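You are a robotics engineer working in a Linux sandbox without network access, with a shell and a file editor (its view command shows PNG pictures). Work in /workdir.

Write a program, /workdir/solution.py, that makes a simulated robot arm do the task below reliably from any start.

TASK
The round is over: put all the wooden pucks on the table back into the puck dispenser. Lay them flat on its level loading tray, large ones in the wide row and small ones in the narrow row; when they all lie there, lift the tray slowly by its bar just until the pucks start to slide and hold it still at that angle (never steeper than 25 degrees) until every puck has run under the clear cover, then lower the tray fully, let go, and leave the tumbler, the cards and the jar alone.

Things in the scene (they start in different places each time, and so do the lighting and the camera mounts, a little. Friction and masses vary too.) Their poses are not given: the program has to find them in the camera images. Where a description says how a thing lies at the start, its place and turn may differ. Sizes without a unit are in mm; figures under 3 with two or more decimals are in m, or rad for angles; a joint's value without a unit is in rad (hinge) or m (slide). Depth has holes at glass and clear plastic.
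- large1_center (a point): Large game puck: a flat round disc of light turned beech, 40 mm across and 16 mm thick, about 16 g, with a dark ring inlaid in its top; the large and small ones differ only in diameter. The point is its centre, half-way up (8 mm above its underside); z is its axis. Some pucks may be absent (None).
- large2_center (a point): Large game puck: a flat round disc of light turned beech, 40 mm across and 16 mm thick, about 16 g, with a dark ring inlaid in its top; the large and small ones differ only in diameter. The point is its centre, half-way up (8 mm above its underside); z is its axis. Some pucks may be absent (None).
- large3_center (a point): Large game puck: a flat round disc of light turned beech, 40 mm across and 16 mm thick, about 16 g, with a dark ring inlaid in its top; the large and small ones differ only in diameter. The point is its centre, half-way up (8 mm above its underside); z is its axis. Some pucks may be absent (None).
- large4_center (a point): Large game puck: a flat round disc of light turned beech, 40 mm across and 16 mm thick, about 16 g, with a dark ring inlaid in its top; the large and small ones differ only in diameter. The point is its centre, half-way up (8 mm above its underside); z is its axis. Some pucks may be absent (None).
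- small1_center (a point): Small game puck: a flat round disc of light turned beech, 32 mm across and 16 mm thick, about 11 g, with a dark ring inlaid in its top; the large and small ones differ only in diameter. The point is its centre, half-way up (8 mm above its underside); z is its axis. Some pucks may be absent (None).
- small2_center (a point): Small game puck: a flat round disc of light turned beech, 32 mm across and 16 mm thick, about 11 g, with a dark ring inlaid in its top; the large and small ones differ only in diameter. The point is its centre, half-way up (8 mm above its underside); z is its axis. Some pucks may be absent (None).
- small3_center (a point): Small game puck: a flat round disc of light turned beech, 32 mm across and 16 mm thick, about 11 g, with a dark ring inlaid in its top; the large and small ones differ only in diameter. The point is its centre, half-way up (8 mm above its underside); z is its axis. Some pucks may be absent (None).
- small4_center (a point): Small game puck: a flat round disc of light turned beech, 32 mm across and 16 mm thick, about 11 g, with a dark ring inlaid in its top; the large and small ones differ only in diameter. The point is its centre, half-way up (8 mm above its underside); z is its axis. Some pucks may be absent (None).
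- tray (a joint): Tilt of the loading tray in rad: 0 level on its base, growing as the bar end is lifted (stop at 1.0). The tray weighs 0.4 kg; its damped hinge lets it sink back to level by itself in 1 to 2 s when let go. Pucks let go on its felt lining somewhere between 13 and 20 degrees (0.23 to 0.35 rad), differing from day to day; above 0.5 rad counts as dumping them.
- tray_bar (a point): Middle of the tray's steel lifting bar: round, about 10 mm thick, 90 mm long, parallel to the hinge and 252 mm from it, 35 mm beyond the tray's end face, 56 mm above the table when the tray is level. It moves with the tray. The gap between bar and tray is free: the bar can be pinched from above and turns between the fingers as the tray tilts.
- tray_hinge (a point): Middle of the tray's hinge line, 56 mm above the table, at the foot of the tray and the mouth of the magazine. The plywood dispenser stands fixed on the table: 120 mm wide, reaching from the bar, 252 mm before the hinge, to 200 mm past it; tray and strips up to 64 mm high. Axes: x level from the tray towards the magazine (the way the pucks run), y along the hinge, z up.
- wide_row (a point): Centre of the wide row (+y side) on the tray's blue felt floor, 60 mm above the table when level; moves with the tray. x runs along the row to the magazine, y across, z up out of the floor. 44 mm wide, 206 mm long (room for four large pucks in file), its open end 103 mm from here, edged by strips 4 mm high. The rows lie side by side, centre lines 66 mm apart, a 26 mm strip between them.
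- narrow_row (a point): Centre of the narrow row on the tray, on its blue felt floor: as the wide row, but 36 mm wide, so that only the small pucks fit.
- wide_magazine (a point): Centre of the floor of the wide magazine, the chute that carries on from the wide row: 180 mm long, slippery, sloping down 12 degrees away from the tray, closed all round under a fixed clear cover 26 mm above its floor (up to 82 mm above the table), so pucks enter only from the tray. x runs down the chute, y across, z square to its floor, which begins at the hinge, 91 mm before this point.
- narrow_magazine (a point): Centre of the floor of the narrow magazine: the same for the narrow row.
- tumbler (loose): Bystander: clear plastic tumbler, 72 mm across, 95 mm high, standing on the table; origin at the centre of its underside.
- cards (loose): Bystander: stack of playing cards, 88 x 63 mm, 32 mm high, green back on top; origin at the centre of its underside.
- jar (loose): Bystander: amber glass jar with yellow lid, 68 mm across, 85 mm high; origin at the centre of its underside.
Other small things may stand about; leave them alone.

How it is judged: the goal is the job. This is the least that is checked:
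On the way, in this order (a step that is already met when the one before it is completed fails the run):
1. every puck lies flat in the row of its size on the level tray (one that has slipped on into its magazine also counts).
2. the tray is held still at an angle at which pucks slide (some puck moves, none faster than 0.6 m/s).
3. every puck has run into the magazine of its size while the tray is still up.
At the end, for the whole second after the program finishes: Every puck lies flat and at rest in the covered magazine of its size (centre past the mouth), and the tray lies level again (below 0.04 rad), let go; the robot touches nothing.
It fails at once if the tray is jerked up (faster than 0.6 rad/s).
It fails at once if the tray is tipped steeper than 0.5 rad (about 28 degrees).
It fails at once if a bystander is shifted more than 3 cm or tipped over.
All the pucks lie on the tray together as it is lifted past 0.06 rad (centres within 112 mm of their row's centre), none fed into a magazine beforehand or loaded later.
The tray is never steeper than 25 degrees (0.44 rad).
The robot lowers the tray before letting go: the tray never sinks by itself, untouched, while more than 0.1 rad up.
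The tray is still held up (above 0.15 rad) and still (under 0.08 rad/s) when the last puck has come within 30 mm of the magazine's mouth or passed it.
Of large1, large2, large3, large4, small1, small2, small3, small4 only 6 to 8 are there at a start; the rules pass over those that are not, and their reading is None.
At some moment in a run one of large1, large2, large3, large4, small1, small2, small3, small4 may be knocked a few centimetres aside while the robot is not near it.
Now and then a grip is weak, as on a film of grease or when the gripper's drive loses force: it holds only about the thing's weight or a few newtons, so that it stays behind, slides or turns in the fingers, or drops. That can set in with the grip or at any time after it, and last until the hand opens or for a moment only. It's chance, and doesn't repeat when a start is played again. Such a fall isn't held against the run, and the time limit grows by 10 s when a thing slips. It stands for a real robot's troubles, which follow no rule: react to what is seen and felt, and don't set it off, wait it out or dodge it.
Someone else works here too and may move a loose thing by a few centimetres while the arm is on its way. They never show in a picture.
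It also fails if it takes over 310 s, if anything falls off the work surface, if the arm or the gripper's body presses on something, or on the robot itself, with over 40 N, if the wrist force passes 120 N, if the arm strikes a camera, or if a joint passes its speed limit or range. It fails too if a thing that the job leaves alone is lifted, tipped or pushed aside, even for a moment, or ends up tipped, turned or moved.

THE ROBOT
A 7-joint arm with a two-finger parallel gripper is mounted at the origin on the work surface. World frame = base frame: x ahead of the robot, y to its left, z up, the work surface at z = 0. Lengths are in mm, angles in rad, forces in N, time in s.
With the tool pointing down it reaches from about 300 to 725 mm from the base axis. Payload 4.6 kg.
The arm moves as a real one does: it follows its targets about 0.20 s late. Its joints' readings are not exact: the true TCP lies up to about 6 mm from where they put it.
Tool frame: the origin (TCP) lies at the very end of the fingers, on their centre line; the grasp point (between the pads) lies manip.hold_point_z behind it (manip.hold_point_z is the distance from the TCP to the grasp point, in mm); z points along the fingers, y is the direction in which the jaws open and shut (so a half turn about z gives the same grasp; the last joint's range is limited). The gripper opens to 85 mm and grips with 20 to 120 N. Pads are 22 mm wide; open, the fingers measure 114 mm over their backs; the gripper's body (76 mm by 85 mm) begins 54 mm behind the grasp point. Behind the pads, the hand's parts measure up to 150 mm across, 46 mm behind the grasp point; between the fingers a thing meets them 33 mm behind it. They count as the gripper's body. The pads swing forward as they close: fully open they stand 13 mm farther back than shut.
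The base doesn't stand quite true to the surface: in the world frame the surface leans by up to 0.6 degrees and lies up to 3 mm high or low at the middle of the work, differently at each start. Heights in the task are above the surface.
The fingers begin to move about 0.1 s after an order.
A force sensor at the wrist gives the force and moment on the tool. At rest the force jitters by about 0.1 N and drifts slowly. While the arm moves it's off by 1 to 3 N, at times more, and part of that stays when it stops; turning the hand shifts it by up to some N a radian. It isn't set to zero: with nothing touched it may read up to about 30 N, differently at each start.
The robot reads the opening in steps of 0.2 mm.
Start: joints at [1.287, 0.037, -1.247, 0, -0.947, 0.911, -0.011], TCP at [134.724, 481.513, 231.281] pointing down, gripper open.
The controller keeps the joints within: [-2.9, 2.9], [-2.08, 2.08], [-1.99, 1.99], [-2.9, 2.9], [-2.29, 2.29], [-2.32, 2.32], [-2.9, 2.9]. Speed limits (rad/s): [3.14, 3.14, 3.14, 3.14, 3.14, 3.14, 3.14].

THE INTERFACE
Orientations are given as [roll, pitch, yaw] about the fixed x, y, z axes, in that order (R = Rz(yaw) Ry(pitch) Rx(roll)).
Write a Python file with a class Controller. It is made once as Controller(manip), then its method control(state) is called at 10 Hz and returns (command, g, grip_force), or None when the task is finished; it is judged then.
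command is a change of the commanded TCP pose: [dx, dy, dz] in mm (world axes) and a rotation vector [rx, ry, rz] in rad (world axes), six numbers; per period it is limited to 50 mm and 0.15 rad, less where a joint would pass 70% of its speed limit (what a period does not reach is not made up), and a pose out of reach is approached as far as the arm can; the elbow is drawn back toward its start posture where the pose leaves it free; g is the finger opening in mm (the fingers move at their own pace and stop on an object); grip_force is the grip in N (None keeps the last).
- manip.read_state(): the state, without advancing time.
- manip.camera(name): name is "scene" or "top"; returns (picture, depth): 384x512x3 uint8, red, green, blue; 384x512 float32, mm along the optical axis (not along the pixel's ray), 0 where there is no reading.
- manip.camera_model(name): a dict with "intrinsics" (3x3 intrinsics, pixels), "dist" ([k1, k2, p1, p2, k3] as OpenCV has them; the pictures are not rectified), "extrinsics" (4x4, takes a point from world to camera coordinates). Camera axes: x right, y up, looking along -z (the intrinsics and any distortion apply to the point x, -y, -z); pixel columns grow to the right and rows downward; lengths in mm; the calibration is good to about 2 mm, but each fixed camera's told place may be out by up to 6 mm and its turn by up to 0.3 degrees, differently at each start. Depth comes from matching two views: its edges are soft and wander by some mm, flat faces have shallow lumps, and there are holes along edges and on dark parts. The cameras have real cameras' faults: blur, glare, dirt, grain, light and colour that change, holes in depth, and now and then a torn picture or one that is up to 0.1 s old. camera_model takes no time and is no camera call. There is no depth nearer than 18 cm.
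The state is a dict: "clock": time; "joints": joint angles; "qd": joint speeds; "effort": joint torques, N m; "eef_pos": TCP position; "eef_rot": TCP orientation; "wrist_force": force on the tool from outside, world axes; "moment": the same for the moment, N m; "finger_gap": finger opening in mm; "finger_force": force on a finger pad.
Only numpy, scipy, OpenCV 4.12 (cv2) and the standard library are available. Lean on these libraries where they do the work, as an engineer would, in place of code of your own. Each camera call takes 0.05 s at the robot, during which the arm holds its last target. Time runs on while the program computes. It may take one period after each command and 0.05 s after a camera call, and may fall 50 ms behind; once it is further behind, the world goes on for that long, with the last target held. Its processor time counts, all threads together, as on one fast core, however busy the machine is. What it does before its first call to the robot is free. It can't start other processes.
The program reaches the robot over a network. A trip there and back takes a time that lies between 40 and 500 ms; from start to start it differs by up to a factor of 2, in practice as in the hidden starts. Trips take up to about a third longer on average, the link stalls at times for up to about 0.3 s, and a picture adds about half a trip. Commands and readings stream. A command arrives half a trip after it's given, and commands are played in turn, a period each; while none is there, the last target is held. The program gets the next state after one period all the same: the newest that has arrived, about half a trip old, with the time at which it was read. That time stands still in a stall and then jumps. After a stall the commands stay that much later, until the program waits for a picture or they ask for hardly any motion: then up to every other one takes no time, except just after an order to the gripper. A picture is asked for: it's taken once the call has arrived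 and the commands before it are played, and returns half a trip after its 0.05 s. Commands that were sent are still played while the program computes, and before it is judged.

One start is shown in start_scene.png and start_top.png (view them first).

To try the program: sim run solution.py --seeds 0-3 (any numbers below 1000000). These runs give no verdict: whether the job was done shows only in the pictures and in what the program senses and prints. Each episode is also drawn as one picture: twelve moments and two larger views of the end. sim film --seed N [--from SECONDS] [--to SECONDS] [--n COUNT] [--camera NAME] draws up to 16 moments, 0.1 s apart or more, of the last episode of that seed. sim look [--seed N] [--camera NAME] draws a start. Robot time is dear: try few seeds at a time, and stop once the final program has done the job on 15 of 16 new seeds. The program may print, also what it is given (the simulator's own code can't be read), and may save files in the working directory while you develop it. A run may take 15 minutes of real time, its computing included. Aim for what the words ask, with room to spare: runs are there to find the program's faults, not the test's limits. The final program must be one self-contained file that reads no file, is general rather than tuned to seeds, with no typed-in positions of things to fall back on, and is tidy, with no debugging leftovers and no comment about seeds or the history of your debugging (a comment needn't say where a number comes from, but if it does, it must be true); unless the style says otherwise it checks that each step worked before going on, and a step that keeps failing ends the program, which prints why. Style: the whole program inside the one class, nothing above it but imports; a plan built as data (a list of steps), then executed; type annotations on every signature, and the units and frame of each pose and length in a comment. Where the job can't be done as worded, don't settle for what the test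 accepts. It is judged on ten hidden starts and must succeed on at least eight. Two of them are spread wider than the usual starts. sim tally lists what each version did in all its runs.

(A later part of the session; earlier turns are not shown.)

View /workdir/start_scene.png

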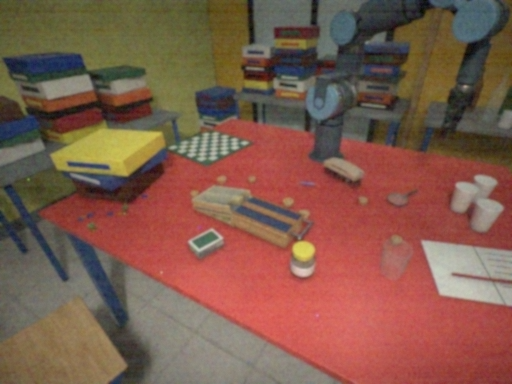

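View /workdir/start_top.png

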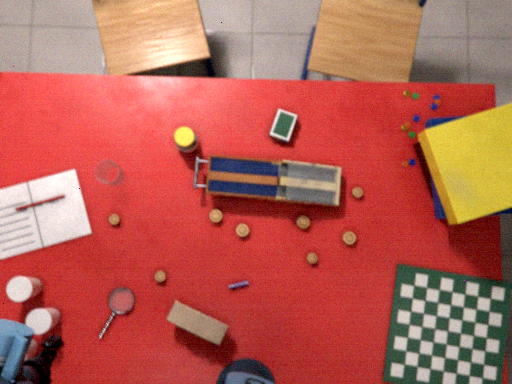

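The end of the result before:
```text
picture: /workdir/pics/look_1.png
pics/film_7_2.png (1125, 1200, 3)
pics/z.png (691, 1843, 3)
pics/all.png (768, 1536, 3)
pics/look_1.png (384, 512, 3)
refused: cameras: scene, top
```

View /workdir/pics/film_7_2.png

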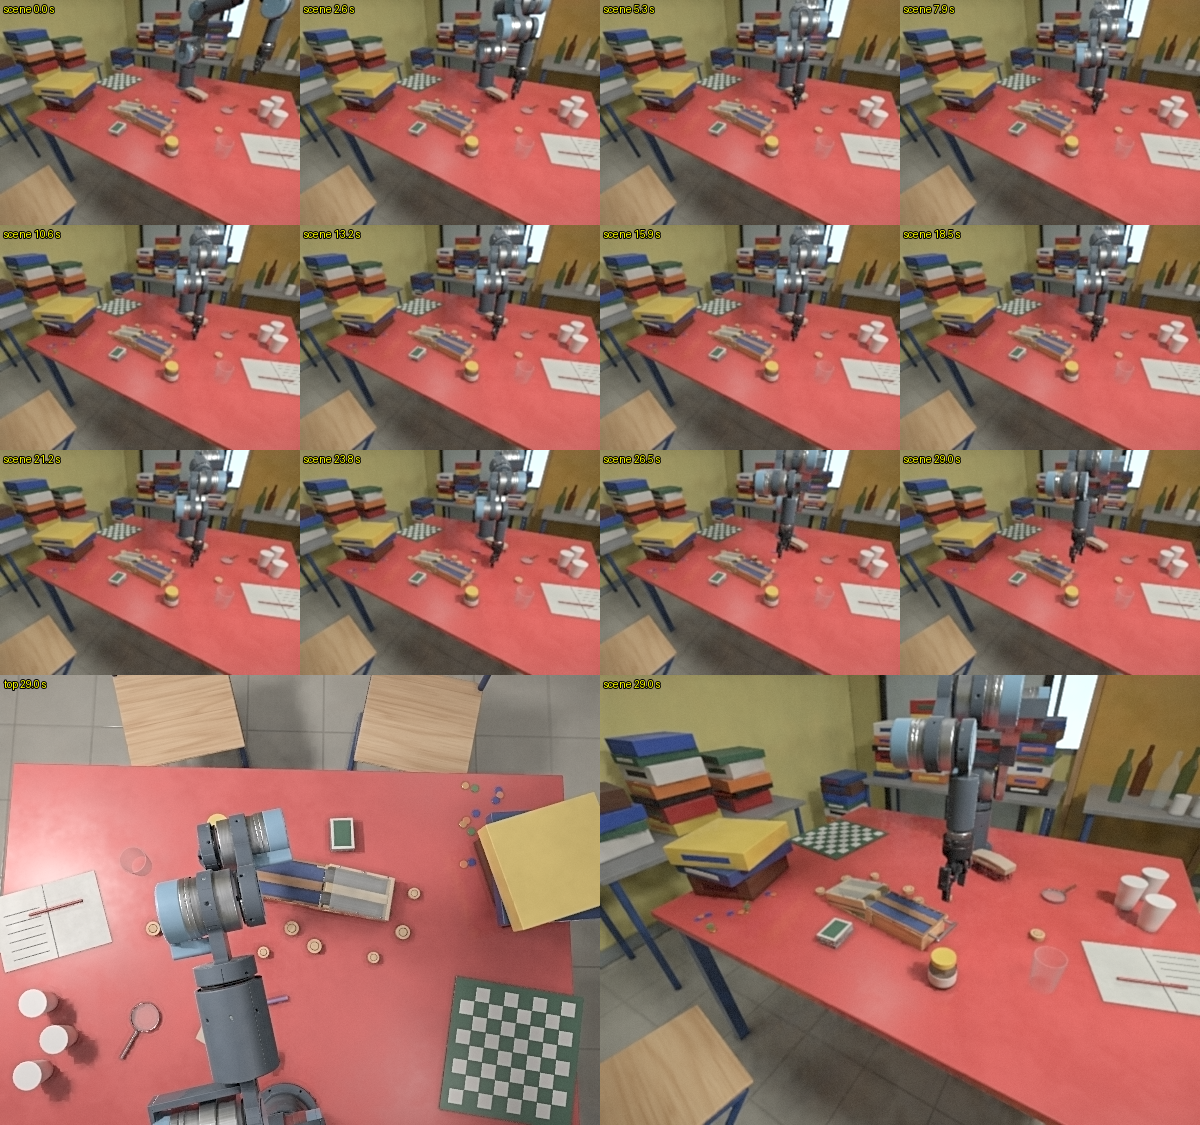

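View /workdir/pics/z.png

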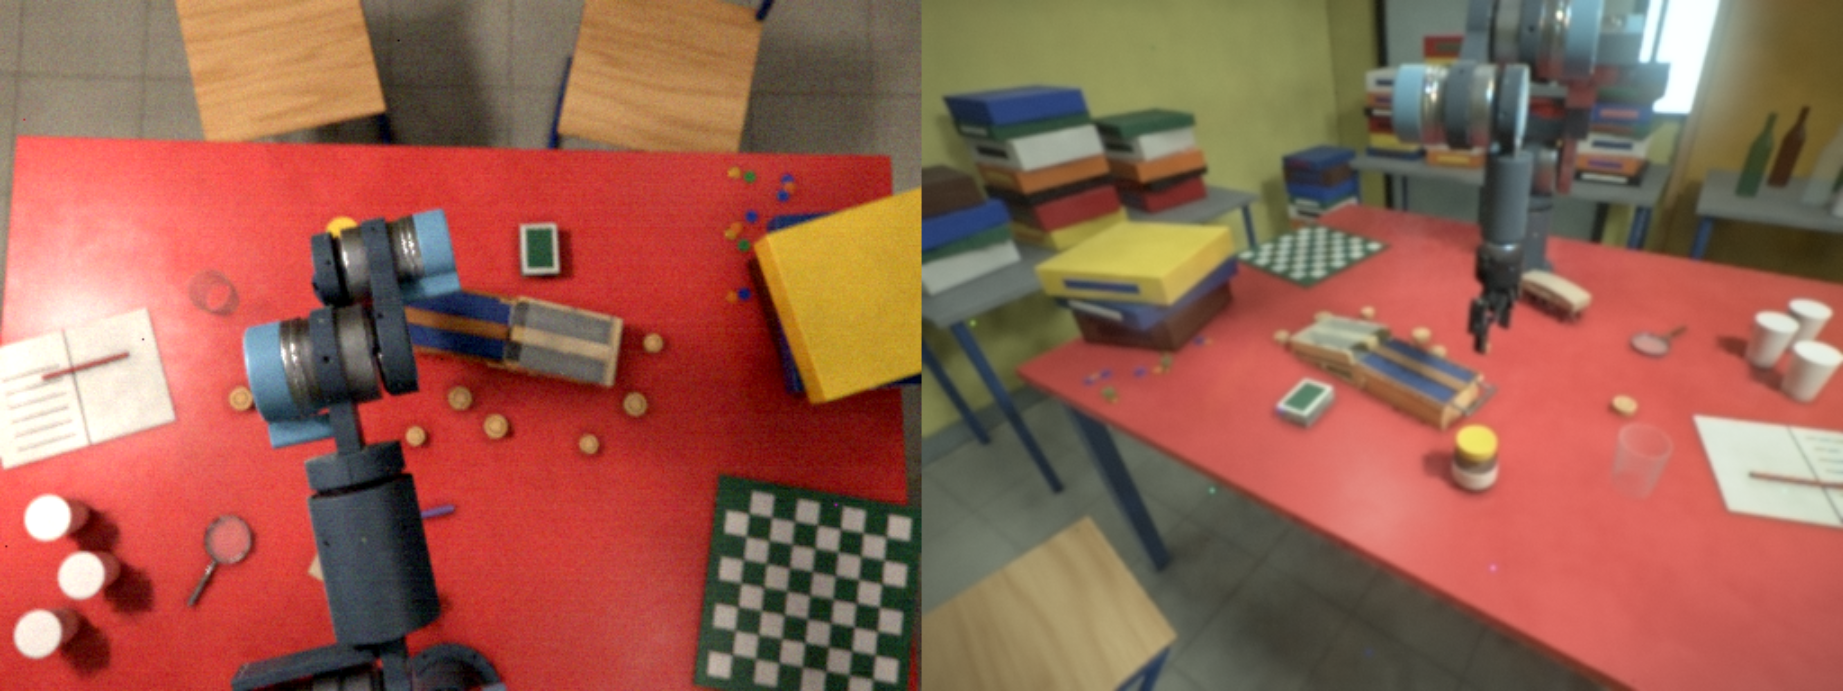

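```bash
cd /workdir; python3 -c "
import cv2
a=cv2.imread('pics/film_7_2.png')
cv2.imwrite('pics/z.png',cv2.resize(a[840:940,260:420],None,fx=9,fy=9,interpolation=cv2.INTER_LANCZOS4))"
```

View /workdir/pics/z.png

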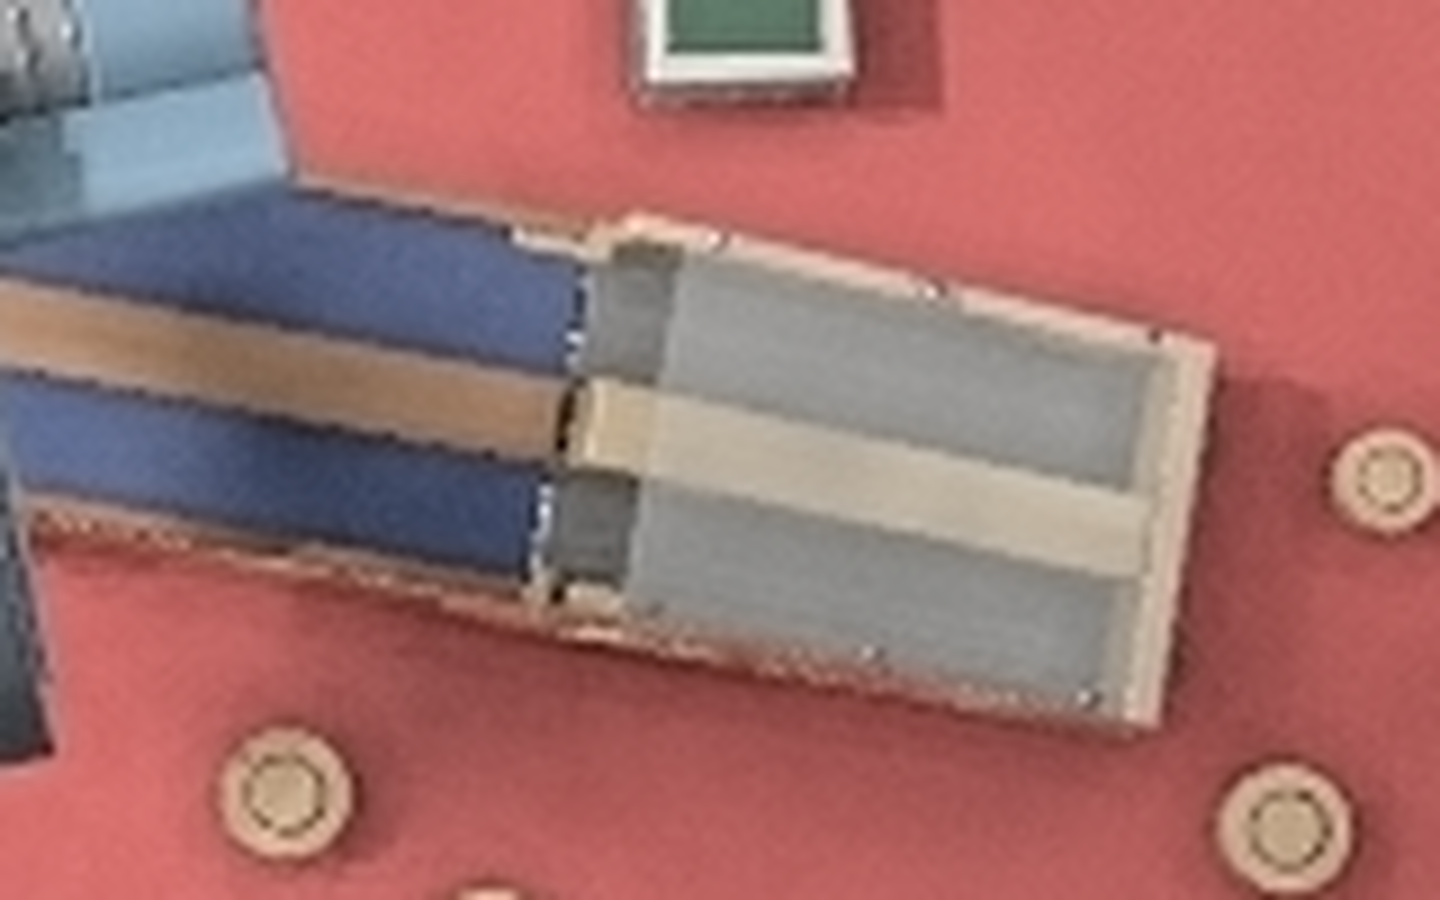

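```bash
cd /workdir; cat > solution.py <<'E'
from typing import Any, Generator, Optional

import cv2
import numpy as np
from scipy import ndimage, optimize, special


class Controller:
    """Loads the pucks on the dispenser's tray and tilts them into the magazines.

    Units are mm, rad, N and s throughout. The frames are:
      seen  world x, y as the top camera reports them, with heights above the table;
      arm   world x, y, z as the joint readings report them (a pose is x, y, z, yaw of
            the TCP, fingers down);
      tray  origin at the middle of the hinge, x towards the magazine, y to the wide row;
      hand  origin at the TCP, x along the pads' width, y along the jaws' travel.
    The seen and arm frames disagree by more than a puck's play in its row, so the
    fingertips feel out the wide row once and tie the two together.
    """

    Motion = Generator[np.ndarray, None, Any]  # yields one command per control period

    class Fault(Exception):
        """An action did not work; the message says how."""

    # Pucks and dispenser: mm, tray frame, heights above the table.
    LARGE, SMALL, THICKNESS = 40.0, 32.0, 16.0
    ROW_Y = {LARGE: 31.0, SMALL: -35.0}
    ROW_PLAY = 4.0  # a row is this much wider than its pucks
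    ROW_END, ROW_MOUTH = -210.0, -4.0
    TRAY_END, MAGAZINE_END, HALF_WIDTH = -217.0, 200.0, 60.0
    FLOOR, STRIP_TOP, COVER_TOP, HINGE_HEIGHT = 60.0, 64.0, 82.0, 56.0
    BAR_RADIUS, BAR_HALF_LENGTH, BAR_THICKNESS = 252.0, 45.0, 10.0
    SLOT_GAP = 8.0  # left between pucks in a row
    TUMBLER_HEIGHT = 95.0

    # Hand: mm, hand frame.
    OPENINGS = (0.0, 25.0, 45.0, 60.0, 85.0)
    TIP_RISE = (0.0, 0.2, 2.3, 5.4, 13.1)  # fingertips behind the TCP at those openings
    TIP_HALF_WIDTH, TIP_THICKNESS = 11.0, 7.5
    GRIP_HEIGHT = 6.5  # fingertips above a held puck's underside, clear of the strips
    GRIP_FORCE = 40.0  # N
    STIFFNESS = 23.0  # N/mm, of the hand against a hard surface
    TOUCH_FORCE = 5.0  # N

    # Motion: arm frame.
    PERIOD = 0.1  # s
    TRAVEL_Z = 135.0  # mm, TCP above the table, clears the bystanders
    LOOKOUT = (430.0, 1.2, 200.0)  # radius mm, azimuth rad, z mm: out of the camera's way
    REACH = (270.0, 740.0)  # mm from the base axis

    # Tray tilt: rad.
    TILT_START, TILT_STEP, TILT_MAX = 0.19, 0.008, 0.41

    def __init__(self, manip: Any) -> None:
        self.manip = manip
        self.state: dict = {}
        self.target = np.zeros(4)  # commanded pose, arm frame
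        self.opening = 85.0  # commanded finger opening, mm
        self.models = {name: manip.camera_model(name) for name in ("top", "scene")}
        self.eye, self.rays = self._pixel_rays(self.models["top"])
        self.table = np.zeros(3)  # top camera's world z of the table: a x + b y + c
        self.tray_seen: Optional[np.ndarray] = None  # hinge x, y and yaw, seen frame
        self.tray_arm: Optional[np.ndarray] = None  # hinge x, y and yaw, arm frame
        self.floor_z = np.zeros(3)  # arm z of the tray's floor: a x + b y + c, tray frame
        self.table_shift = 0.0  # arm z minus camera z, mm
        self.empty_tray = np.zeros(0)  # top picture before loading
        self.pucks: list[dict] = []  # "xy", "top" (seen frame) and "size", mm
        self.obstacles = np.zeros((0, 3))  # x, y, height, seen frame
        self.total = 0  # pucks on the table at the start
        self.held = (self.LARGE, self.GRIP_HEIGHT)  # size and grip height of the held puck
        self.bar_pose = np.zeros(4)  # pose that pinches the level tray's bar, arm frame
        self.tilt = 0.0  # commanded tray angle
        self.poured = False
        self.routine = self._execute(self._plan())

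    # ---------------------------------------------------------------- plan

    def _plan(self) -> list[dict]:
        """Each step runs its actions until its check holds, at most `tries` times."""
        return [
            {"goal": "find the dispenser and the pucks", "tries": 3,
             "actions": [self._survey],
             "done": lambda: self.total > 0},
            {"goal": "feel out the tray", "tries": 5,
             "actions": [self._feel_tray],
             "done": lambda: self.tray_arm is not None},
            {"goal": "lay every puck in its row", "tries": 16,
             "actions": [self._pick, self._place, self._look],
             "done": self._all_loaded},
            {"goal": "run the pucks into the magazines", "tries": 4,
             "actions": [self._pinch_bar, self._pour, self._lower_tray, self._look],
             "done": lambda: self.poured and not self.pucks},
        ]

    def _execute(self, plan: list[dict]) -> Motion:
        for step in plan:
            tries, reason = 0, "its check does not hold"
            while not step["done"]():
                if tries == step["tries"]:
                    print(f"Stopped: could not {step['goal']}: {reason}")
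                    return
                tries += 1
                try:
                    for action in step["actions"]:
                        yield from action()
                except self.Fault as fault:
                    reason = str(fault)
                    print(f"{self.state['clock']:.0f} s, {step['goal']}: {reason}")
                    yield from self._recover()
        print(f"Done: {self.total} pucks are in the magazines and the tray is level")

    def control(self, state: dict) -> Optional[tuple[np.ndarray, float, float]]:
        if not self.state:
            self.target = np.append(state["eef_pos"], state["eef_rot"][2])
        self.state = state
        command = next(self.routine, None)
        return None if command is None else (command, self.opening, self.GRIP_FORCE)

    # ---------------------------------------------------------------- actions

    def _survey(self) -> Motion:
        """Find the table, the dispenser and the pucks."""
        yield from self._go_to_lookout()
        colour, depth = self._photograph(5)
        self.table = self._fit_table(depth)
        self.tray_seen = self._find_tray(colour, self._heights(depth))
        self.empty_tray = colour
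        self._read_scene(colour, depth)
        self.total = len(self.pucks)

    def _look(self) -> Motion:
        yield from self._go_to_lookout()
        self._read_scene(*self._photograph(3))

    def _recover(self) -> Motion:
        """After a fault: let go of whatever is held, back away and look afresh."""
        if self.tray_seen is None:
            return
        if self.tilt > 0.0:
            yield from self._lower_tray()
        yield from self._set_opening(max(self.opening, self.state["finger_gap"] + 8.0))
        yield from self._look()

    def _feel_tray(self) -> Motion:
        """Touch the wide row's floor and edges with shut fingers to place it in the arm frame."""
        guess = self.tray_seen.copy()
        guess[:2] += self.probe_shift * self._axes(guess[2])[1]
        self.probe_shift = -self.probe_shift if self.probe_shift > 0.0 else 7.0 - self.probe_shift
        along, across = np.pad(self._axes(guess[2]), ((0, 0), (0, 1)))
        row_y = self.ROW_Y[self.LARGE]
        play = (self.LARGE + self.ROW_PLAY) / 2 - self.TIP_THICKNESS
        back_x, front_x = self.ROW_END + 32.0, self.ROW_MOUTH - 45.0
        xy = self._from_tray(guess, [back_x, row_y])
        floor = self._table_z(xy) + self.FLOOR
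        self.opening = 0.0
        yield from self._travel(xy, self._row_yaw())
        yield from self._move_z(floor + 16.0)

        back = yield from self._feel_row(across, play, 30.0, None)
        yield from self._move(np.append(back + [0, 0, 1.5] - 4.0 * along, self.target[3]))
        end = yield from self._feel(-along, 35.0, 2.0)
        yield from self._move_z(back[2] + 8.0)
        front = back + (front_x - back_x) * along
        front[2] += self._table_z(front[:2]) - self._table_z(back[:2])
        yield from self._move(np.append(front + [0, 0, 8.0], self.target[3]))
        yield from self._move_z(front[2] + 3.5)
        front = yield from self._feel_row(across, play, 10.0, play - 3.5)

        yaw = np.arctan2(*(front - back)[1::-1])
        if abs(self._wrap(yaw - guess[2])) > 0.03:
            raise self.Fault("the felt row does not run the way it was seen to")
        along, across = self._axes(yaw)
        back_x = self.ROW_END + self.TIP_HALF_WIDTH + (back - end)[:2] @ along
        self.tray_arm = np.append(back[:2] - back_x * along - row_y * across, yaw)
        slope = np.array([(front[2] - back[2]) / np.linalg.norm(front - back),
                          self.table[:2] @ across])
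        self.floor_z = np.append(slope, back[2] - slope @ [back_x, row_y])
        self.table_shift = back[2] - floor

    def _feel_row(self, across: np.ndarray, play: float, depth: float,
                  run_up: Optional[float]) -> Motion:
        """Return the point of the row's centre line, on its floor, beside the TCP (arm frame)."""
        floor = yield from self._feel(np.array([0.0, 0.0, -1.0]), depth, 1.5)
        yaw, lift = self.target[3], np.array([0.0, 0.0, 1.5])
        yield from self._move(np.append(floor + lift + (run_up or 0.0) * across, yaw))
        left = yield from self._feel(across, 2 * play + 2.0, 2.0)
        yield from self._move(np.append(left - (2 * play - 3.0) * across, yaw), speed=60.0)
        right = yield from self._feel(-across, 8.0, 2.0)
        if abs((left - right) @ across - 2 * play) > 2.5:
            raise self.Fault("the fingers are not in the wide row")
        return np.append((left + right)[:2] / 2, floor[2])

    def _pick(self) -> Motion:
        """Grip the next puck by its upper part and lift it."""
        loose = self._loose_pucks()
        if not loose:
            raise self.Fault(f"only {len(self.pucks)} of {self.total} pucks are in sight")
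        puck = loose[0]
        on_table = puck["top"] < 1.5 * self.THICKNESS
        heading, opening, clearance = self._choose_grasp(puck)
        xy = self._seen_to_arm(puck["xy"])
        table = self._table_z(xy)
        rise = self._tip_rise(opening)
        self.opening = opening
        yield from self._travel(xy, self._nearest_yaw(xy, heading))
        margin = 6.0 if clearance > 5.0 else 45.0
        yield from self._move_z(table + puck["top"] + margin - rise)
        down = np.array([0.0, 0.0, -1.0])
        if on_table:
            touch = yield from self._feel(down, margin + 25.0, 2.5, margin + 11.0)
            if touch[2] + rise > table + 7.0:
                raise self.Fault("a finger came down on something")
            underside, grip_height = touch[2] + rise, self.GRIP_HEIGHT
            self.table_shift += 0.5 * (underside - table)
        else:
            underside = self._floor_z(self._to_tray(self.tray_arm, xy))
            underside += puck["top"] - self.THICKNESS - self.FLOOR
            grip_height = self.GRIP_HEIGHT + 2.5
            way = self.target[2] - (underside + grip_height - self._tip_rise(puck["size"]))
            if (yield from self._creep(down, way, 2.5)) is not None:
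                raise self.Fault("a finger came down on something")
        yield from self._move_z(underside + grip_height - self._tip_rise(puck["size"]))
        yield from self._settle(1.5)
        yield from self._set_opening(0.0)
        size = min(self.ROW_Y, key=lambda s: abs(s - self.state["finger_gap"]))
        self.held = (size, grip_height)
        self.opening = size - 12.0
        self.pucks.remove(puck)
        self.source = puck
        self._check_held("the fingers closed on no puck")
        yield from self._move_z(self.target[2] + 25.0, speed=120.0)

    def _place(self) -> Motion:
        """Lay the held puck in the next slot of its row, jaws across the row."""
        size, grip_height = self.held
        slot = np.array([self._free_slot(size), self.ROW_Y[size]])  # tray frame
        rest_z = self._floor_z(slot) + grip_height - self._tip_rise(size)
        yaw = self._row_yaw()
        side = np.sign(self._to_tray(self.tray_arm, self.target[:2])[1])
        if self._to_tray(self.tray_arm, self.target[:2])[0] > slot[0] + 60.0:
            beside = self._from_tray(self.tray_arm, [slot[0], side * 110.0])
            yield from self._travel(beside, yaw)
            self._check_held("the puck slipped out on the way")
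        yield from self._travel(self._from_tray(self.tray_arm, slot), yaw)
        self._check_held("the puck slipped out on the way")
        yield from self._move_z(rest_z + self.THICKNESS + 4.0)
        down = np.array([0.0, 0.0, -1.0])
        for sideways in (1.5, -3.0, 1.5, None):
            way = self.target[2] - rest_z
            touch = yield from self._feel(down, way + 8.0, 2.5, way - 3.0)
            self._check_held("the puck slipped out over the tray")
            excess = touch[2] - rest_z
            if excess < 2.2 or sideways is None:
                break
            slot += [6.0, 0.0] if excess > 12.0 else [0.0, sideways]
            yield from self._move_z(touch[2] + 2.0)
            yield from self._move(np.r_[self._from_tray(self.tray_arm, slot), touch[2] + 2.0, yaw])
        yield from self._move_z(touch[2])
        yield from self._set_opening(size + 10.0)
        yield from self._move_z(self.target[2] + 25.0, speed=150.0)

    def _pinch_bar(self) -> Motion:
        """Pinch the middle of the bar from above, jaws along the tray."""
        self.poured = False
        xy = self._from_tray(self.tray_arm, [-self.BAR_RADIUS, 0.0])
        bar_z = self._floor_z([-self.BAR_RADIUS, 0.0]) - self.FLOOR + self.HINGE_HEIGHT
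        self.opening = 28.0
        yield from self._travel(xy, self._nearest_yaw(xy, self.tray_arm[2] + np.pi / 2))
        yield from self._move_z(bar_z + 12.0)
        if (yield from self._creep(np.array([0.0, 0.0, -1.0]), 27.0, 3.0)) is not None:
            raise self.Fault("a finger came down on the bar")
        yield from self._settle()
        self.unloaded = self.state["wrist_force"].copy()
        yield from self._set_opening(0.0)
        self.bar_pose = self.target.copy()
        self._check_bar()

    def _pour(self) -> Motion:
        """Raise the tray in small steps, holding it still whenever pucks are sliding."""
        yield from self._tilt_to(self.TILT_START, 0.08)
        while self.tilt < 0.36:
            yield from self._tilt_to(self.tilt + self.TILT_STEP, 0.03)
            yield from self._wait(3)
            self._check_bar()
            self._watch_rows()
        self.poured = True

    def _watch_rows(self) -> None:
        pass

    def _lower_tray(self) -> Motion:
        """Let the tray down until its base carries it, then let go."""
        if self._bar_is_held():
            yield from self._tilt_to(0.0, 0.12)
            yield from self._settle()
        self.tilt = 0.0
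        yield from self._set_opening(28.0)
        yield from self._move_z(self.target[2] + 40.0, speed=120.0)

    # ---------------------------------------------------------------- checks and choices

    def _check_held(self, complaint: str) -> None:
        if abs(self.state["finger_gap"] - self.held[0]) > 3.5:
            raise self.Fault(complaint)

    def _bar_is_held(self) -> bool:
        return abs(self.state["finger_gap"] - self.BAR_THICKNESS) < 4.0

    def _check_bar(self) -> None:
        if not self._bar_is_held():
            raise self.Fault("the bar is not between the fingers")

    def _seated(self, size: float) -> list[dict]:
        """The pucks lying in order in the row of this size, from its closed end on."""
        seated: list[dict] = []
        for puck in sorted(self.pucks, key=lambda p: self._to_tray(self.tray_seen, p["xy"])[0]):
            x, y = self._to_tray(self.tray_seen, puck["xy"])
            if (puck["size"] == size and puck["top"] == self.FLOOR + self.THICKNESS
                    and abs(y - self.ROW_Y[size]) < 3.0 and x < self._slot(size, len(seated)) + 14.0):
                seated.append(puck)
        return seated

    def _slot(self, size: float, index: int) -> float:
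        """Tray x of a row's slot."""
        return self.ROW_END + size / 2 + self.SLOT_GAP + index * (self.LARGE + self.SLOT_GAP)

    def _free_slot(self, size: float) -> float:
        """Tray x for the next puck of this size."""
        seated = self._seated(size)
        x = self._slot(size, len(seated))
        if seated:
            x = max(x, self._to_tray(self.tray_seen, seated[-1]["xy"])[0] + size + 6.0)
        return x

    def _loose_pucks(self) -> list[dict]:
        """Pucks still to be moved: those astray on the tray first, then the easiest."""
        seated = [id(p) for size in self.ROW_Y for p in self._seated(size)]
        loose = [p for p in self.pucks if id(p) not in seated]
        return sorted(loose, key=lambda p: (-p["top"], -p["size"], -p["xy"][1]))

    def _all_loaded(self) -> bool:
        return len(self.pucks) >= self.total and not self._loose_pucks()

    def _choose_grasp(self, puck: dict) -> tuple[float, float, float]:
        """Return the hand's heading (rad), opening and clearance (mm) for the roomiest grasp."""
        ring = self._axes(np.linspace(0.0, 2 * np.pi, 32))[0].T
        others = [np.c_[p["xy"] + ring * p["size"] / 2, np.full(len(ring), p["top"])]
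                  for p in self.pucks if p is not puck]
        points = np.vstack([self.obstacles, *others]) - [*puck["xy"], 0.0]
        points = points[np.hypot(points[:, 0], points[:, 1]) < 140.0]
        on_table = puck["top"] < 1.5 * self.THICKNESS
        tips = 0.0 if on_table else puck["top"] - 7.0
        best = (-np.inf, 0.0, 0.0, 0.0)
        for spare in (22.0, 14.0, 9.0):
            opening = puck["size"] + spare
            # Boxes round the hand: half x, half y, underside above the fingertips.
            boxes = ((self.TIP_HALF_WIDTH, opening / 2 + 14.5, 2.0),
                     (19.0, opening / 2 + 26.0, 32.0), (20.0, 72.0, 52.0), (38.0, 43.0, 66.0))
            for turn in np.radians(np.arange(-90.0, 90.0, 7.5)):
                heading = self.tray_seen[2] + turn
                local = np.abs(points[:, :2] @ self._axes(heading).T)
                clearance = 25.0
                for half_x, half_y, underside in boxes:
                    beyond = local[points[:, 2] > tips + underside] - [half_x, half_y]
                    gaps = np.linalg.norm(np.maximum(beyond, 0.0), axis=1)
                    clearance = np.min(gaps + np.minimum(beyond.max(axis=1), 0.0), initial=clearance)
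                score = min(clearance, 1.5 * spare - 8.0) - abs(turn)
                best = max(best, (score, heading, opening, clearance))
        return best[1:]

    # ---------------------------------------------------------------- motion

    def _command(self, pose: np.ndarray) -> np.ndarray:
        """Make `pose` (arm frame) the target and return the command that says so."""
        change = pose - self.target
        self.target = np.array(pose, dtype=float)
        return np.array([*change[:3], 0.0, 0.0, change[3]])

    def _wait(self, periods: int) -> Motion:
        for _ in range(periods):
            yield np.zeros(6)

    def _profile(self, seconds: float, ramp: int) -> np.ndarray:
        """Share of the way done after each period, with `ramp` periods to gather speed."""
        speeds = np.convolve(np.ones(max(1, int(np.ceil(seconds / self.PERIOD)))), np.ones(ramp))
        return np.cumsum(speeds) / speeds.sum()

    def _move(self, pose: np.ndarray, speed: float = 250.0) -> Motion:
        """Straight line to `pose` (arm frame) at up to `speed` mm/s."""
        start = self.target.copy()
        distance = np.linalg.norm((pose - start)[:3])
        for share in self._profile(distance / speed, 3 if distance > 12.0 else 1):
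            yield self._command(start + share * (pose - start))

    def _move_z(self, z: float, speed: float = 250.0) -> Motion:
        yield from self._move(np.array([*self.target[:2], z, self.target[3]]), speed)

    def _travel(self, xy: np.ndarray, yaw: float, z: Optional[float] = None) -> Motion:
        """Rise clear of everything, then swing round the base to above `xy` (arm frame)."""
        safe_z = self._table_z(xy) + self.TRAVEL_Z
        if self.target[2] < safe_z - 10.0:
            yield from self._move_z(safe_z, speed=350.0)
        start, end = (np.array([np.hypot(p[0], p[1]), np.arctan2(p[1], p[0]), p[2], p[3]])
                      for p in (self.target, [*xy, z or safe_z, yaw]))
        change = end - start
        distance = np.linalg.norm(change[:3] * [1.0, max(start[0], end[0]), 1.0])
        for share in self._profile(max(distance / 460.0, abs(change[3]) / 1.3), 4):
            radius, azimuth, height, turn = start + share * change
            yield self._command(np.array([*(radius * self._axes(azimuth)[0]), height, turn]))
        if np.linalg.norm(self.target[:3] - self.state["eef_pos"]) > 120.0:
            yield from self._settle(5.0)

    def _go_to_lookout(self) -> Motion:
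        radius, azimuth, z = self.LOOKOUT
        xy = radius * self._axes(azimuth)[0]
        if np.arctan2(self.target[1], self.target[0]) < azimuth - 0.01:
            yield from self._travel(xy, np.clip(self.target[3], azimuth - 2.0, azimuth + 2.0), z)

    def _settle(self, tolerance: float = 0.7) -> Motion:
        """Wait until the arm is within `tolerance` mm of its target, making up lost motion."""
        for _ in range(4):
            rested = 0.0
            while rested < 0.8:
                before = self.state
                if np.linalg.norm(before["eef_pos"] - self.target[:3]) < tolerance:
                    return
                yield from self._wait(1)
                moved = np.linalg.norm(self.state["eef_pos"] - before["eef_pos"])
                rested = 0.0 if moved > 0.2 else rested + self.state["clock"] - before["clock"]
            goal = self.target.copy()
            yaw = goal[3] + self._wrap(self.state["eef_rot"][2] - goal[3])
            self.target = np.append(self.state["eef_pos"], yaw)
            yield from self._move(goal, speed=60.0)
        raise self.Fault("the arm cannot reach its target")

    def _set_opening(self, opening: float) -> Motion:
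        """Order a finger opening (mm) and wait until the fingers have stopped."""
        self.opening = opening
        start, rested = self.state, 0.0
        while rested < 0.15 and abs(self.state["finger_gap"] - opening) > 1.0:
            before = self.state
            yield from self._wait(1)
            begun = (abs(self.state["finger_gap"] - start["finger_gap"]) > 1.0
                     or self.state["clock"] - start["clock"] > 1.2)
            still = begun and abs(self.state["finger_gap"] - before["finger_gap"]) < 0.3
            rested = rested + self.state["clock"] - before["clock"] if still else 0.0

    def _creep(self, direction: np.ndarray, way: float, lead: float,
               brisk_way: float = np.inf) -> Motion:
        """Advance up to `way` mm; return the point of first contact (arm frame) or None.

        The target stays within `lead` mm of the arm's reported place, half that after
        `brisk_way` mm, which bounds the contact force however late the readings are.
        """
        yield from self._settle()
        start, zero = self.target.copy(), self.state["wrist_force"].copy()
        origin, sent = start[:3], 0.0
        for _ in range(int(30 + 30 * way)):
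            place = self.state["eef_pos"]
            done = (place - origin) @ direction
            force = (zero - self.state["wrist_force"]) @ direction
            if force > self.TOUCH_FORCE:
                done -= force / self.STIFFNESS
                yield self._command(start + np.append((done - 1.0) * direction, 0.0))
                return place - force / self.STIFFNESS * direction
            if done > way - 0.7:
                return None
            sent = min(way, max(sent, done + (lead if done < brisk_way else lead / 2)))
            yield self._command(start + np.append(sent * direction, 0.0))
        raise self.Fault("the arm does not follow")

    def _feel(self, direction: np.ndarray, way: float, lead: float,
              brisk_way: float = np.inf) -> Motion:
        """As _creep, where a contact must come."""
        touch = yield from self._creep(direction, way, lead, brisk_way)
        if touch is None:
            raise self.Fault("felt nothing where a surface should be")
        return touch

    def _tilt_to(self, tilt: float, rate: float) -> Motion:
        """Carry the bar round the hinge to `tilt` rad at up to `rate` rad/s."""
        start = self.tilt
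        along = self._axes(self.tray_arm[2])[0]
        for share in self._profile(abs(tilt - start) / rate, 3):
            if not self._bar_is_held():
                return
            self.tilt = start + share * (tilt - start)
            shift = np.r_[along * (1 - np.cos(self.tilt)), np.sin(self.tilt), 0.0]
            yield self._command(self.bar_pose + self.BAR_RADIUS * shift)

    # ---------------------------------------------------------------- geometry

    @staticmethod
    def _wrap(angle: float) -> float:
        return (angle + np.pi) % (2 * np.pi) - np.pi

    @staticmethod
    def _axes(yaw: Any) -> np.ndarray:
        """Rows: the x and y axes of a frame turned by `yaw`."""
        return np.array([[np.cos(yaw), np.sin(yaw)], [-np.sin(yaw), np.cos(yaw)]])

    def _from_tray(self, tray: np.ndarray, xy: Any) -> np.ndarray:
        return tray[:2] + np.asarray(xy) @ self._axes(tray[2])

    def _to_tray(self, tray: np.ndarray, xy: np.ndarray) -> np.ndarray:
        return (xy - tray[:2]) @ self._axes(tray[2]).T

    def _seen_to_arm(self, xy: np.ndarray) -> np.ndarray:
        return self._from_tray(self.tray_arm, self._to_tray(self.tray_seen, xy))

    def _table_z(self, xy: np.ndarray) -> float:
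        """Arm z of the table at `xy`."""
        return xy @ self.table[:2] + self.table[2] + self.table_shift

    def _floor_z(self, xy: Any) -> float:
        """Arm z of the level tray's floor at `xy` (tray frame)."""
        return self.floor_z[:2] @ xy + self.floor_z[2]

    def _tip_rise(self, opening: float) -> float:
        return float(np.interp(opening, self.OPENINGS, self.TIP_RISE))

    def _nearest_yaw(self, xy: np.ndarray, heading: float) -> float:
        """The yaw with this heading, or half a turn off, that the wrist reaches soonest at `xy`."""
        yaws = heading + np.pi * np.arange(-3, 4)
        yaws = yaws[np.abs(yaws - np.arctan2(xy[1], xy[0])) < 2.6]
        return yaws[np.argmin(np.abs(yaws - self.target[3]))]

    def _row_yaw(self) -> float:
        """The one yaw, jaws across the rows, used both to feel the tray and to load it."""
        return (self.tray_seen[2] + 0.6) % np.pi - 0.6

    # ---------------------------------------------------------------- vision

    @staticmethod
    def _pixel_rays(model: dict) -> tuple[np.ndarray, np.ndarray]:
        """The camera's place and each pixel's ray per mm of depth, in world axes."""
        pixels = np.mgrid[:384, :512][::-1].reshape(2, -1).T.astype(np.float64)
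        flat = cv2.undistortPoints(pixels[:, None], model["intrinsics"], model["dist"])[:, 0]
        pose = np.linalg.inv(model["extrinsics"])
        rays = np.c_[flat[:, 0], -flat[:, 1], -np.ones(len(flat))] @ pose[:3, :3].T
        return pose[:3, 3], rays.reshape(384, 512, 3)

    def _photograph(self, count: int) -> tuple[np.ndarray, np.ndarray]:
        """Median colour and mean depth (mm, NaN in holes) of several top pictures."""
        colours, depths = map(np.array, zip(*(self.manip.camera("top") for _ in range(count))))
        readings = (depths > 0).sum(axis=0)
        depth = depths.sum(axis=0) / np.where(2 * readings > count, readings, np.nan)
        return np.median(colours, axis=0).astype(np.float32), depth

    def _heights(self, depth: np.ndarray) -> np.ndarray:
        normal = np.array([-self.table[0], -self.table[1], 1.0])
        return self.eye @ normal - self.table[2] + depth * (self.rays @ normal)

    def _ground(self, height: Any, where: Any = ...) -> np.ndarray:
        """Seen x, y at which the rays of the pixels `where` pass `height` above the table."""
        normal = np.array([-self.table[0], -self.table[1], 1.0])
        rays = self.rays[where]
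        depth = (height + self.table[2] - self.eye @ normal) / (rays @ normal)
        return self.eye[:2] + rays[..., :2] * depth[..., None]

    def _in_reach(self, xy: np.ndarray, margin: float = 0.0) -> np.ndarray:
        radius = np.hypot(xy[..., 0], xy[..., 1])
        return ((radius > self.REACH[0] - margin) & (radius < self.REACH[1] + margin)
                & (xy[..., 0] > 0.7 * np.abs(xy[..., 1]) - 2 * margin))

    def _fit_table(self, depth: np.ndarray) -> np.ndarray:
        points = (self.eye + self.rays * depth[..., None])[::3, ::3].reshape(-1, 3)
        points = points[self._in_reach(points) & (np.abs(points[:, 2]) < 25.0)]
        design = np.c_[points[:, :2], np.ones(len(points))]
        start = np.linalg.lstsq(design, points[:, 2], rcond=None)[0]
        return optimize.least_squares(lambda p: design @ p - points[:, 2], start,
                                      jac=lambda p: design.copy(), loss="cauchy", f_scale=2.0).x

    @staticmethod
    def _unexplained(shapes: list[np.ndarray], values: np.ndarray) -> np.ndarray:
        """What is left of the pixel `values` after the best weighted sum of `shapes`."""
        design = np.column_stack(shapes)
        return (values - design @ np.linalg.lstsq(design, values, rcond=None)[0]).ravel()

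    def _felt(self, local: np.ndarray) -> np.ndarray:
        """How much of a blurred pixel at `local` (tray frame) shows the rows' felt."""
        x, y = local[..., 0], local[..., 1]
        rows = sum(special.expit((size + self.ROW_PLAY) / 2 - np.abs(y - row_y))
                   for size, row_y in self.ROW_Y.items())
        return rows * special.expit(x - self.ROW_END)

    def _find_tray(self, colour: np.ndarray, heights: np.ndarray) -> np.ndarray:
        """Return the hinge's x, y and the tray's yaw (seen frame), from the two felt rows."""
        xy = self._ground(self.STRIP_TOP - 1.0)
        blueness = colour[..., 2] - colour[..., 0]
        level = (np.abs(heights - self.FLOOR) < 12.0) & self._in_reach(xy, 60.0)
        level = ndimage.binary_opening(ndimage.binary_closing(level), iterations=4)
        labels, count = ndimage.label(level)
        if count == 0:
            raise self.Fault("no tray in sight")
        felt = ndimage.sum(blueness > 0.0, labels, np.arange(1, count + 1))
        centre, sides, degrees = cv2.minAreaRect(xy[labels == 1 + np.argmax(felt)].astype(np.float32))
        axis = np.radians(degrees + (0.0 if sides[0] > sides[1] else 90.0))
        fits = []
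        for yaw in (axis, axis + np.pi):
            tray = np.append(centre + 98.0 * self._axes(yaw)[0], self._wrap(yaw))
            for _ in range(3):
                x, y = np.moveaxis(self._to_tray(tray, xy), -1, 0)
                inside = (x > self.TRAY_END - 6.0) & (x < -35.0) & (np.abs(y) < self.HALF_WIDTH - 2.0)
                points, values = xy[inside], blueness[inside]
                x, y = x[inside] / 100.0, y[inside] / 100.0
                light = [x ** i * y ** j for i in range(3) for j in range(3 - i)]

                def misfit(pose: np.ndarray) -> np.ndarray:
                    felt = self._felt(self._to_tray(pose, points))
                    return self._unexplained(light + [felt * term for term in light], values)

                fit = optimize.least_squares(misfit, tray, x_scale=[1.0, 1.0, 0.01], ftol=1e-4)
                tray = fit.x
            fits.append((np.std(fit.fun) / np.std(values), tray))
        residual, tray = min(fits, key=lambda f: f[0])
        if residual > 0.5:
            raise self.Fault("nothing in sight looks like the tray's two rows")
        return tray

    def _read_scene(self, colour: np.ndarray, depth: np.ndarray) -> None:
        """Update the pucks and the obstacles from a top picture."""
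        heights = self._heights(depth)
        self.pucks = self._table_pucks(colour, heights) + self._tray_pucks(colour, heights)
        self.obstacles = self._find_obstacles(heights)

    def _over_dispenser(self, xy: np.ndarray, margin: float) -> np.ndarray:
        x, y = np.moveaxis(self._to_tray(self.tray_seen, xy), -1, 0)
        return ((x > self.TRAY_END - margin) & (x < self.MAGAZINE_END + margin)
                & (np.abs(y) < self.HALF_WIDTH + margin))

    def _fit_disc(self, points: np.ndarray, values: np.ndarray, centre: np.ndarray) -> tuple:
        """Fit a blurred disc to pixels at `points`; return its centre, diameter and misfit."""
        near = np.linalg.norm(points - centre, axis=1) < 28.0
        points, values = points[near], values[near]
        ground = [np.ones(len(points)), *(points - centre).T]

        def misfit(disc: np.ndarray) -> np.ndarray:
            inside = special.expit((disc[2] / 2 - np.linalg.norm(points - disc[:2], axis=1)) / 1.5)
            return self._unexplained(ground + [inside], values)

        fit = optimize.least_squares(misfit, np.append(centre, 36.0), ftol=1e-3, max_nfev=15)
        return fit.x[:2], fit.x[2], np.std(fit.fun) / np.std(self._unexplained(ground, values))

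    def _table_pucks(self, colour: np.ndarray, heights: np.ndarray) -> list[dict]:
        xy = self._ground(self.THICKNESS - 2.0)
        green, blue = colour[..., 1], colour[..., 2]
        wood = 2.0 * green - blue
        spots = cv2.GaussianBlur(wood, (0, 0), 3.0) - cv2.GaussianBlur(wood, (0, 0), 6.0)
        peaks = (spots == ndimage.maximum_filter(spots, 7)) & (spots > 10.0) & self._in_reach(xy)
        pucks = []
        for row, column in np.argwhere(peaks & ~self._over_dispenser(xy, 0.0)):
            core = np.s_[max(row - 2, 0):row + 3, max(column - 2, 0):column + 3]
            window = np.s_[max(row - 12, 0):row + 13, max(column - 12, 0):column + 13]
            readings = heights[core][np.isfinite(heights[core])]
            top = np.median(readings) if len(readings) > 5 else self.THICKNESS
            r, g, b = colour[core].mean(axis=(0, 1))
            if not (8.0 < top < 48.0 and r > g > b):
                continue
            centre, diameter, misfit = self._fit_disc(
                xy[window].reshape(-1, 2), wood[window].ravel(), xy[row, column])
            if misfit < 0.5 and 26.0 < diameter < 46.0:
                size = self.LARGE if diameter > 36.0 else self.SMALL
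                pucks.append({"xy": centre, "top": self.THICKNESS, "size": size, "q": (diameter, misfit, top)})
        return pucks

    def _tray_pucks(self, colour: np.ndarray, heights: np.ndarray) -> list[dict]:
        return []

    def _find_obstacles(self, heights: np.ndarray) -> np.ndarray:
        """Points (seen frame) on everything but the pucks that the hand has to miss."""
        holes = ndimage.binary_opening(np.isnan(heights))
        filled = cv2.medianBlur(np.nan_to_num(heights).astype(np.float32), 3)
        raised = ndimage.binary_opening(filled > 9.0)
        solid = np.c_[self._ground(filled[raised], raised), filled[raised]]
        # A hole is clear plastic, standing somewhere between the table and a tumbler's rim.
        holes &= ~self._over_dispenser(self._ground(self.FLOOR), 18.0)
        clear = self._ground(self.TUMBLER_HEIGHT / 2, holes)
        points = np.vstack([solid, np.c_[clear, np.full(len(clear), self.TUMBLER_HEIGHT)]])
        keep = self._in_reach(points, 120.0) & ~self._over_dispenser(points[:, :2], 8.0)
        for puck in self.pucks:
            keep &= np.linalg.norm(points[:, :2] - puck["xy"], axis=1) > puck["size"] / 2 + 7.0
        x, y = np.meshgrid(np.linspace(self.TRAY_END, self.MAGAZINE_END, 84),
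                           np.linspace(-self.HALF_WIDTH, self.HALF_WIDTH, 25))
        top = np.where(x < 0.0, self.STRIP_TOP, self.COVER_TOP - 0.2 * np.maximum(x - 25.0, 0.0))
        body = np.c_[self._from_tray(self.tray_seen, np.c_[x.ravel(), y.ravel()]), top.ravel()]
        return np.vstack([points[keep], body])
E
sed -i 's/        self.poured = False\n        self.routine/X/; s/^        self.tilt = 0.0  # commanded tray angle/&\n        self.probe_shift = 0.0  # mm, tray y: where the next try to feel the row starts/' solution.py
cat > dev/t1.py <<'E'
import sys,pickle,glob,time,numpy as np
sys.path.insert(0,'.')
from solution import Controller
np.set_printoptions(precision=2,suppress=True)
class M:
    def __init__(s,d): s.d=d;s.i=0
    def camera_model(s,n): return s.d[n+'_model']
    def camera(s,n): s.i+=1; return s.d[n][s.i%4]
for f in sorted(glob.glob('data/g_*')):
    d=pickle.load(open(f,'rb'));c=Controller(M(d));c.target=np.array([134,481,231,1.3])
    t=time.time();list(c._survey());print(f,time.time()-t,c.tray_seen,c.total)
    for p in c.pucks:
        t=time.time();g=c._choose_grasp(p);print('  ',p['xy'],p['size'],np.array(p['q']),np.array(g),round(time.time()-t,3))
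E
OMP_NUM_THREADS=1 python3 dev/t1.py
```

```text
data/g_1799217534.037.pkl 0.6820554733276367 [627.77 -92.39  -1.74] 7
   [ 618.06 -351.82] 32.0 [33.42  0.18 12.01] [-1.74 54.   25.  ] 0.015
   [508.59 372.27] 40.0 [40.86  0.21 19.16] [-1.74 62.   25.  ] 0.006
   [514.73  -9.87] 40.0 [40.8   0.18 15.14] [-3.04 62.   25.  ] 0.02
   [ 508.06 -318.56] 40.0 [41.99  0.19 14.44] [-1.87 62.   25.  ] 0.014
   [465.89 -73.5 ] 40.0 [41.29  0.19 15.96] [-1.74 62.   25.  ] 0.013
   [447.77  67.01] 32.0 [32.62  0.15 17.96] [-1.74 54.   25.  ] 0.007
   [ 436.81 -236.59] 32.0 [32.54  0.18 17.18] [-1.74 54.   25.  ] 0.01
data/g_1799217534.463.pkl 0.6377618312835693 [590.88  10.74  -1.76] 7
   [539.52 272.9 ] 40.0 [39.55  0.22 14.39] [-0.59 62.   25.  ] 0.017
   [ 532.47 -240.99] 32.0 [32.04  0.16 16.22] [-1.76 54.   25.  ] 0.014
   [447.08 -77.1 ] 32.0 [32.34  0.15 13.69] [-3.07 54.   25.  ] 0.02
   [ 435.74 -204.23] 32.0 [32.    0.14 17.32] [-1.9 54.  25. ] 0.011
   [424.84  33.44] 40.0 [40.08  0.17 15.76] [-1.76 62.   25.  ] 0.011
   [370.64 314.11] 40.0 [40.62  0.26 16.43] [-1.24 62.   25.  ] 0.027
   [ 332.5 -334.2] 32.0 [31.47  0.17 17.25] [-1.76 54.   25.  ] 0.006
data/g_1799217534.955.pkl 0.7603580951690674 [627.15 -52.77  -1.39] 7
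   [553.82 412.12] 32.0 [32.51  0.13 18.23] [-0.21 54.    9.45] 0.02
   [488.54  63.07] 40.0 [41.66  0.14 15.44] [ 0.05 62.   25.  ] 0.021
   [ 469.61 -297.64] 40.0 [40.29  0.16 18.37] [-1.39 62.   25.  ] 0.007
   [450.45 327.02] 32.0 [32.19  0.13 14.55] [-1.39 54.   25.  ] 0.007
   [428.41 129.04] 32.0 [32.29  0.13 17.14] [-1.39 54.   25.  ] 0.01
   [ 406.87 -408.36] 40.0 [42.14  0.18 17.33] [-1.39 62.   25.  ] 0.007
   [ 402.3  -148.13] 32.0 [32.78  0.1  12.44] [-1.39 54.   25.  ] 0.006
data/g_1799217535.303.pkl 0.9735603332519531 [657.19  -2.48  -1.54] 6
   [513.95 411.87] 40.0 [41.03  0.17 15.87] [-1.01 62.   25.  ] 0.029
   [524.78 -74.99] 40.0 [41.03  0.14 13.98] [-2.84 62.   25.  ] 0.034
   [ 487.19 -139.79] 32.0 [32.43  0.14 16.42] [-1.54 54.   25.  ] 0.019
   [ 490.69 -312.15] 32.0 [32.97  0.13 19.84] [-0.62 54.   25.  ] 0.012
   [421.91 -10.56] 32.0 [31.88  0.17 15.53] [-1.54 54.   25.  ] 0.012
   [ 417.58 -314.98] 40.0 [41.93  0.13 14.76] [-0.75 62.   25.  ] 0.012
data/g_1799217547.129.pkl 0.4180026054382324 [623.94 -45.16  -1.66] 6
   [493.75 137.15] 40.0 [40.64  0.17 15.41] [-0.74 62.   25.  ] 0.014
   [484.95 266.32] 40.0 [40.99  0.16 17.97] [-1.66 62.   25.  ] 0.008
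   [ 475.84 -411.18] 32.0 [32.6   0.18 11.48] [-1.66 54.   25.  ] 0.007
   [ 471.21 -267.66] 32.0 [32.67  0.13 15.54] [-0.48 54.   25.  ] 0.01
   [ 443.12 -349.8 ] 32.0 [32.63  0.13 15.73] [-1.66 54.   25.  ] 0.007
   [ 432.01 -214.96] 40.0 [41.63  0.13 15.57] [-1.53 62.   25.  ] 0.008
data/g_1799217547.671.pkl 0.8702454566955566 [615.76 -28.14  -1.74] 7
   [ 572.13 -319.67] 32.0 [31.73  0.17 15.01] [-1.74 54.   25.  ] 0.011
   [489.17  51.06] 40.0 [41.32  0.13 14.16] [-2.79 62.   25.  ] 0.017
   [457.37 161.86] 40.0 [40.73  0.14 14.45] [-1.74 62.   25.  ] 0.008
   [ 441.9  -334.11] 32.0 [31.86  0.16 18.19] [-1.74 54.   25.  ] 0.011
   [ 431.22 -446.15] 32.0 [32.78  0.13 18.33] [-1.74 54.   25.  ] 0.012
   [419.85  44.26] 40.0 [40.1   0.17 15.91] [-2.53 62.   25.  ] 0.011
   [399.95 332.23] 32.0 [32.42  0.14 14.38] [-1.74 54.   25.  ] 0.02
```

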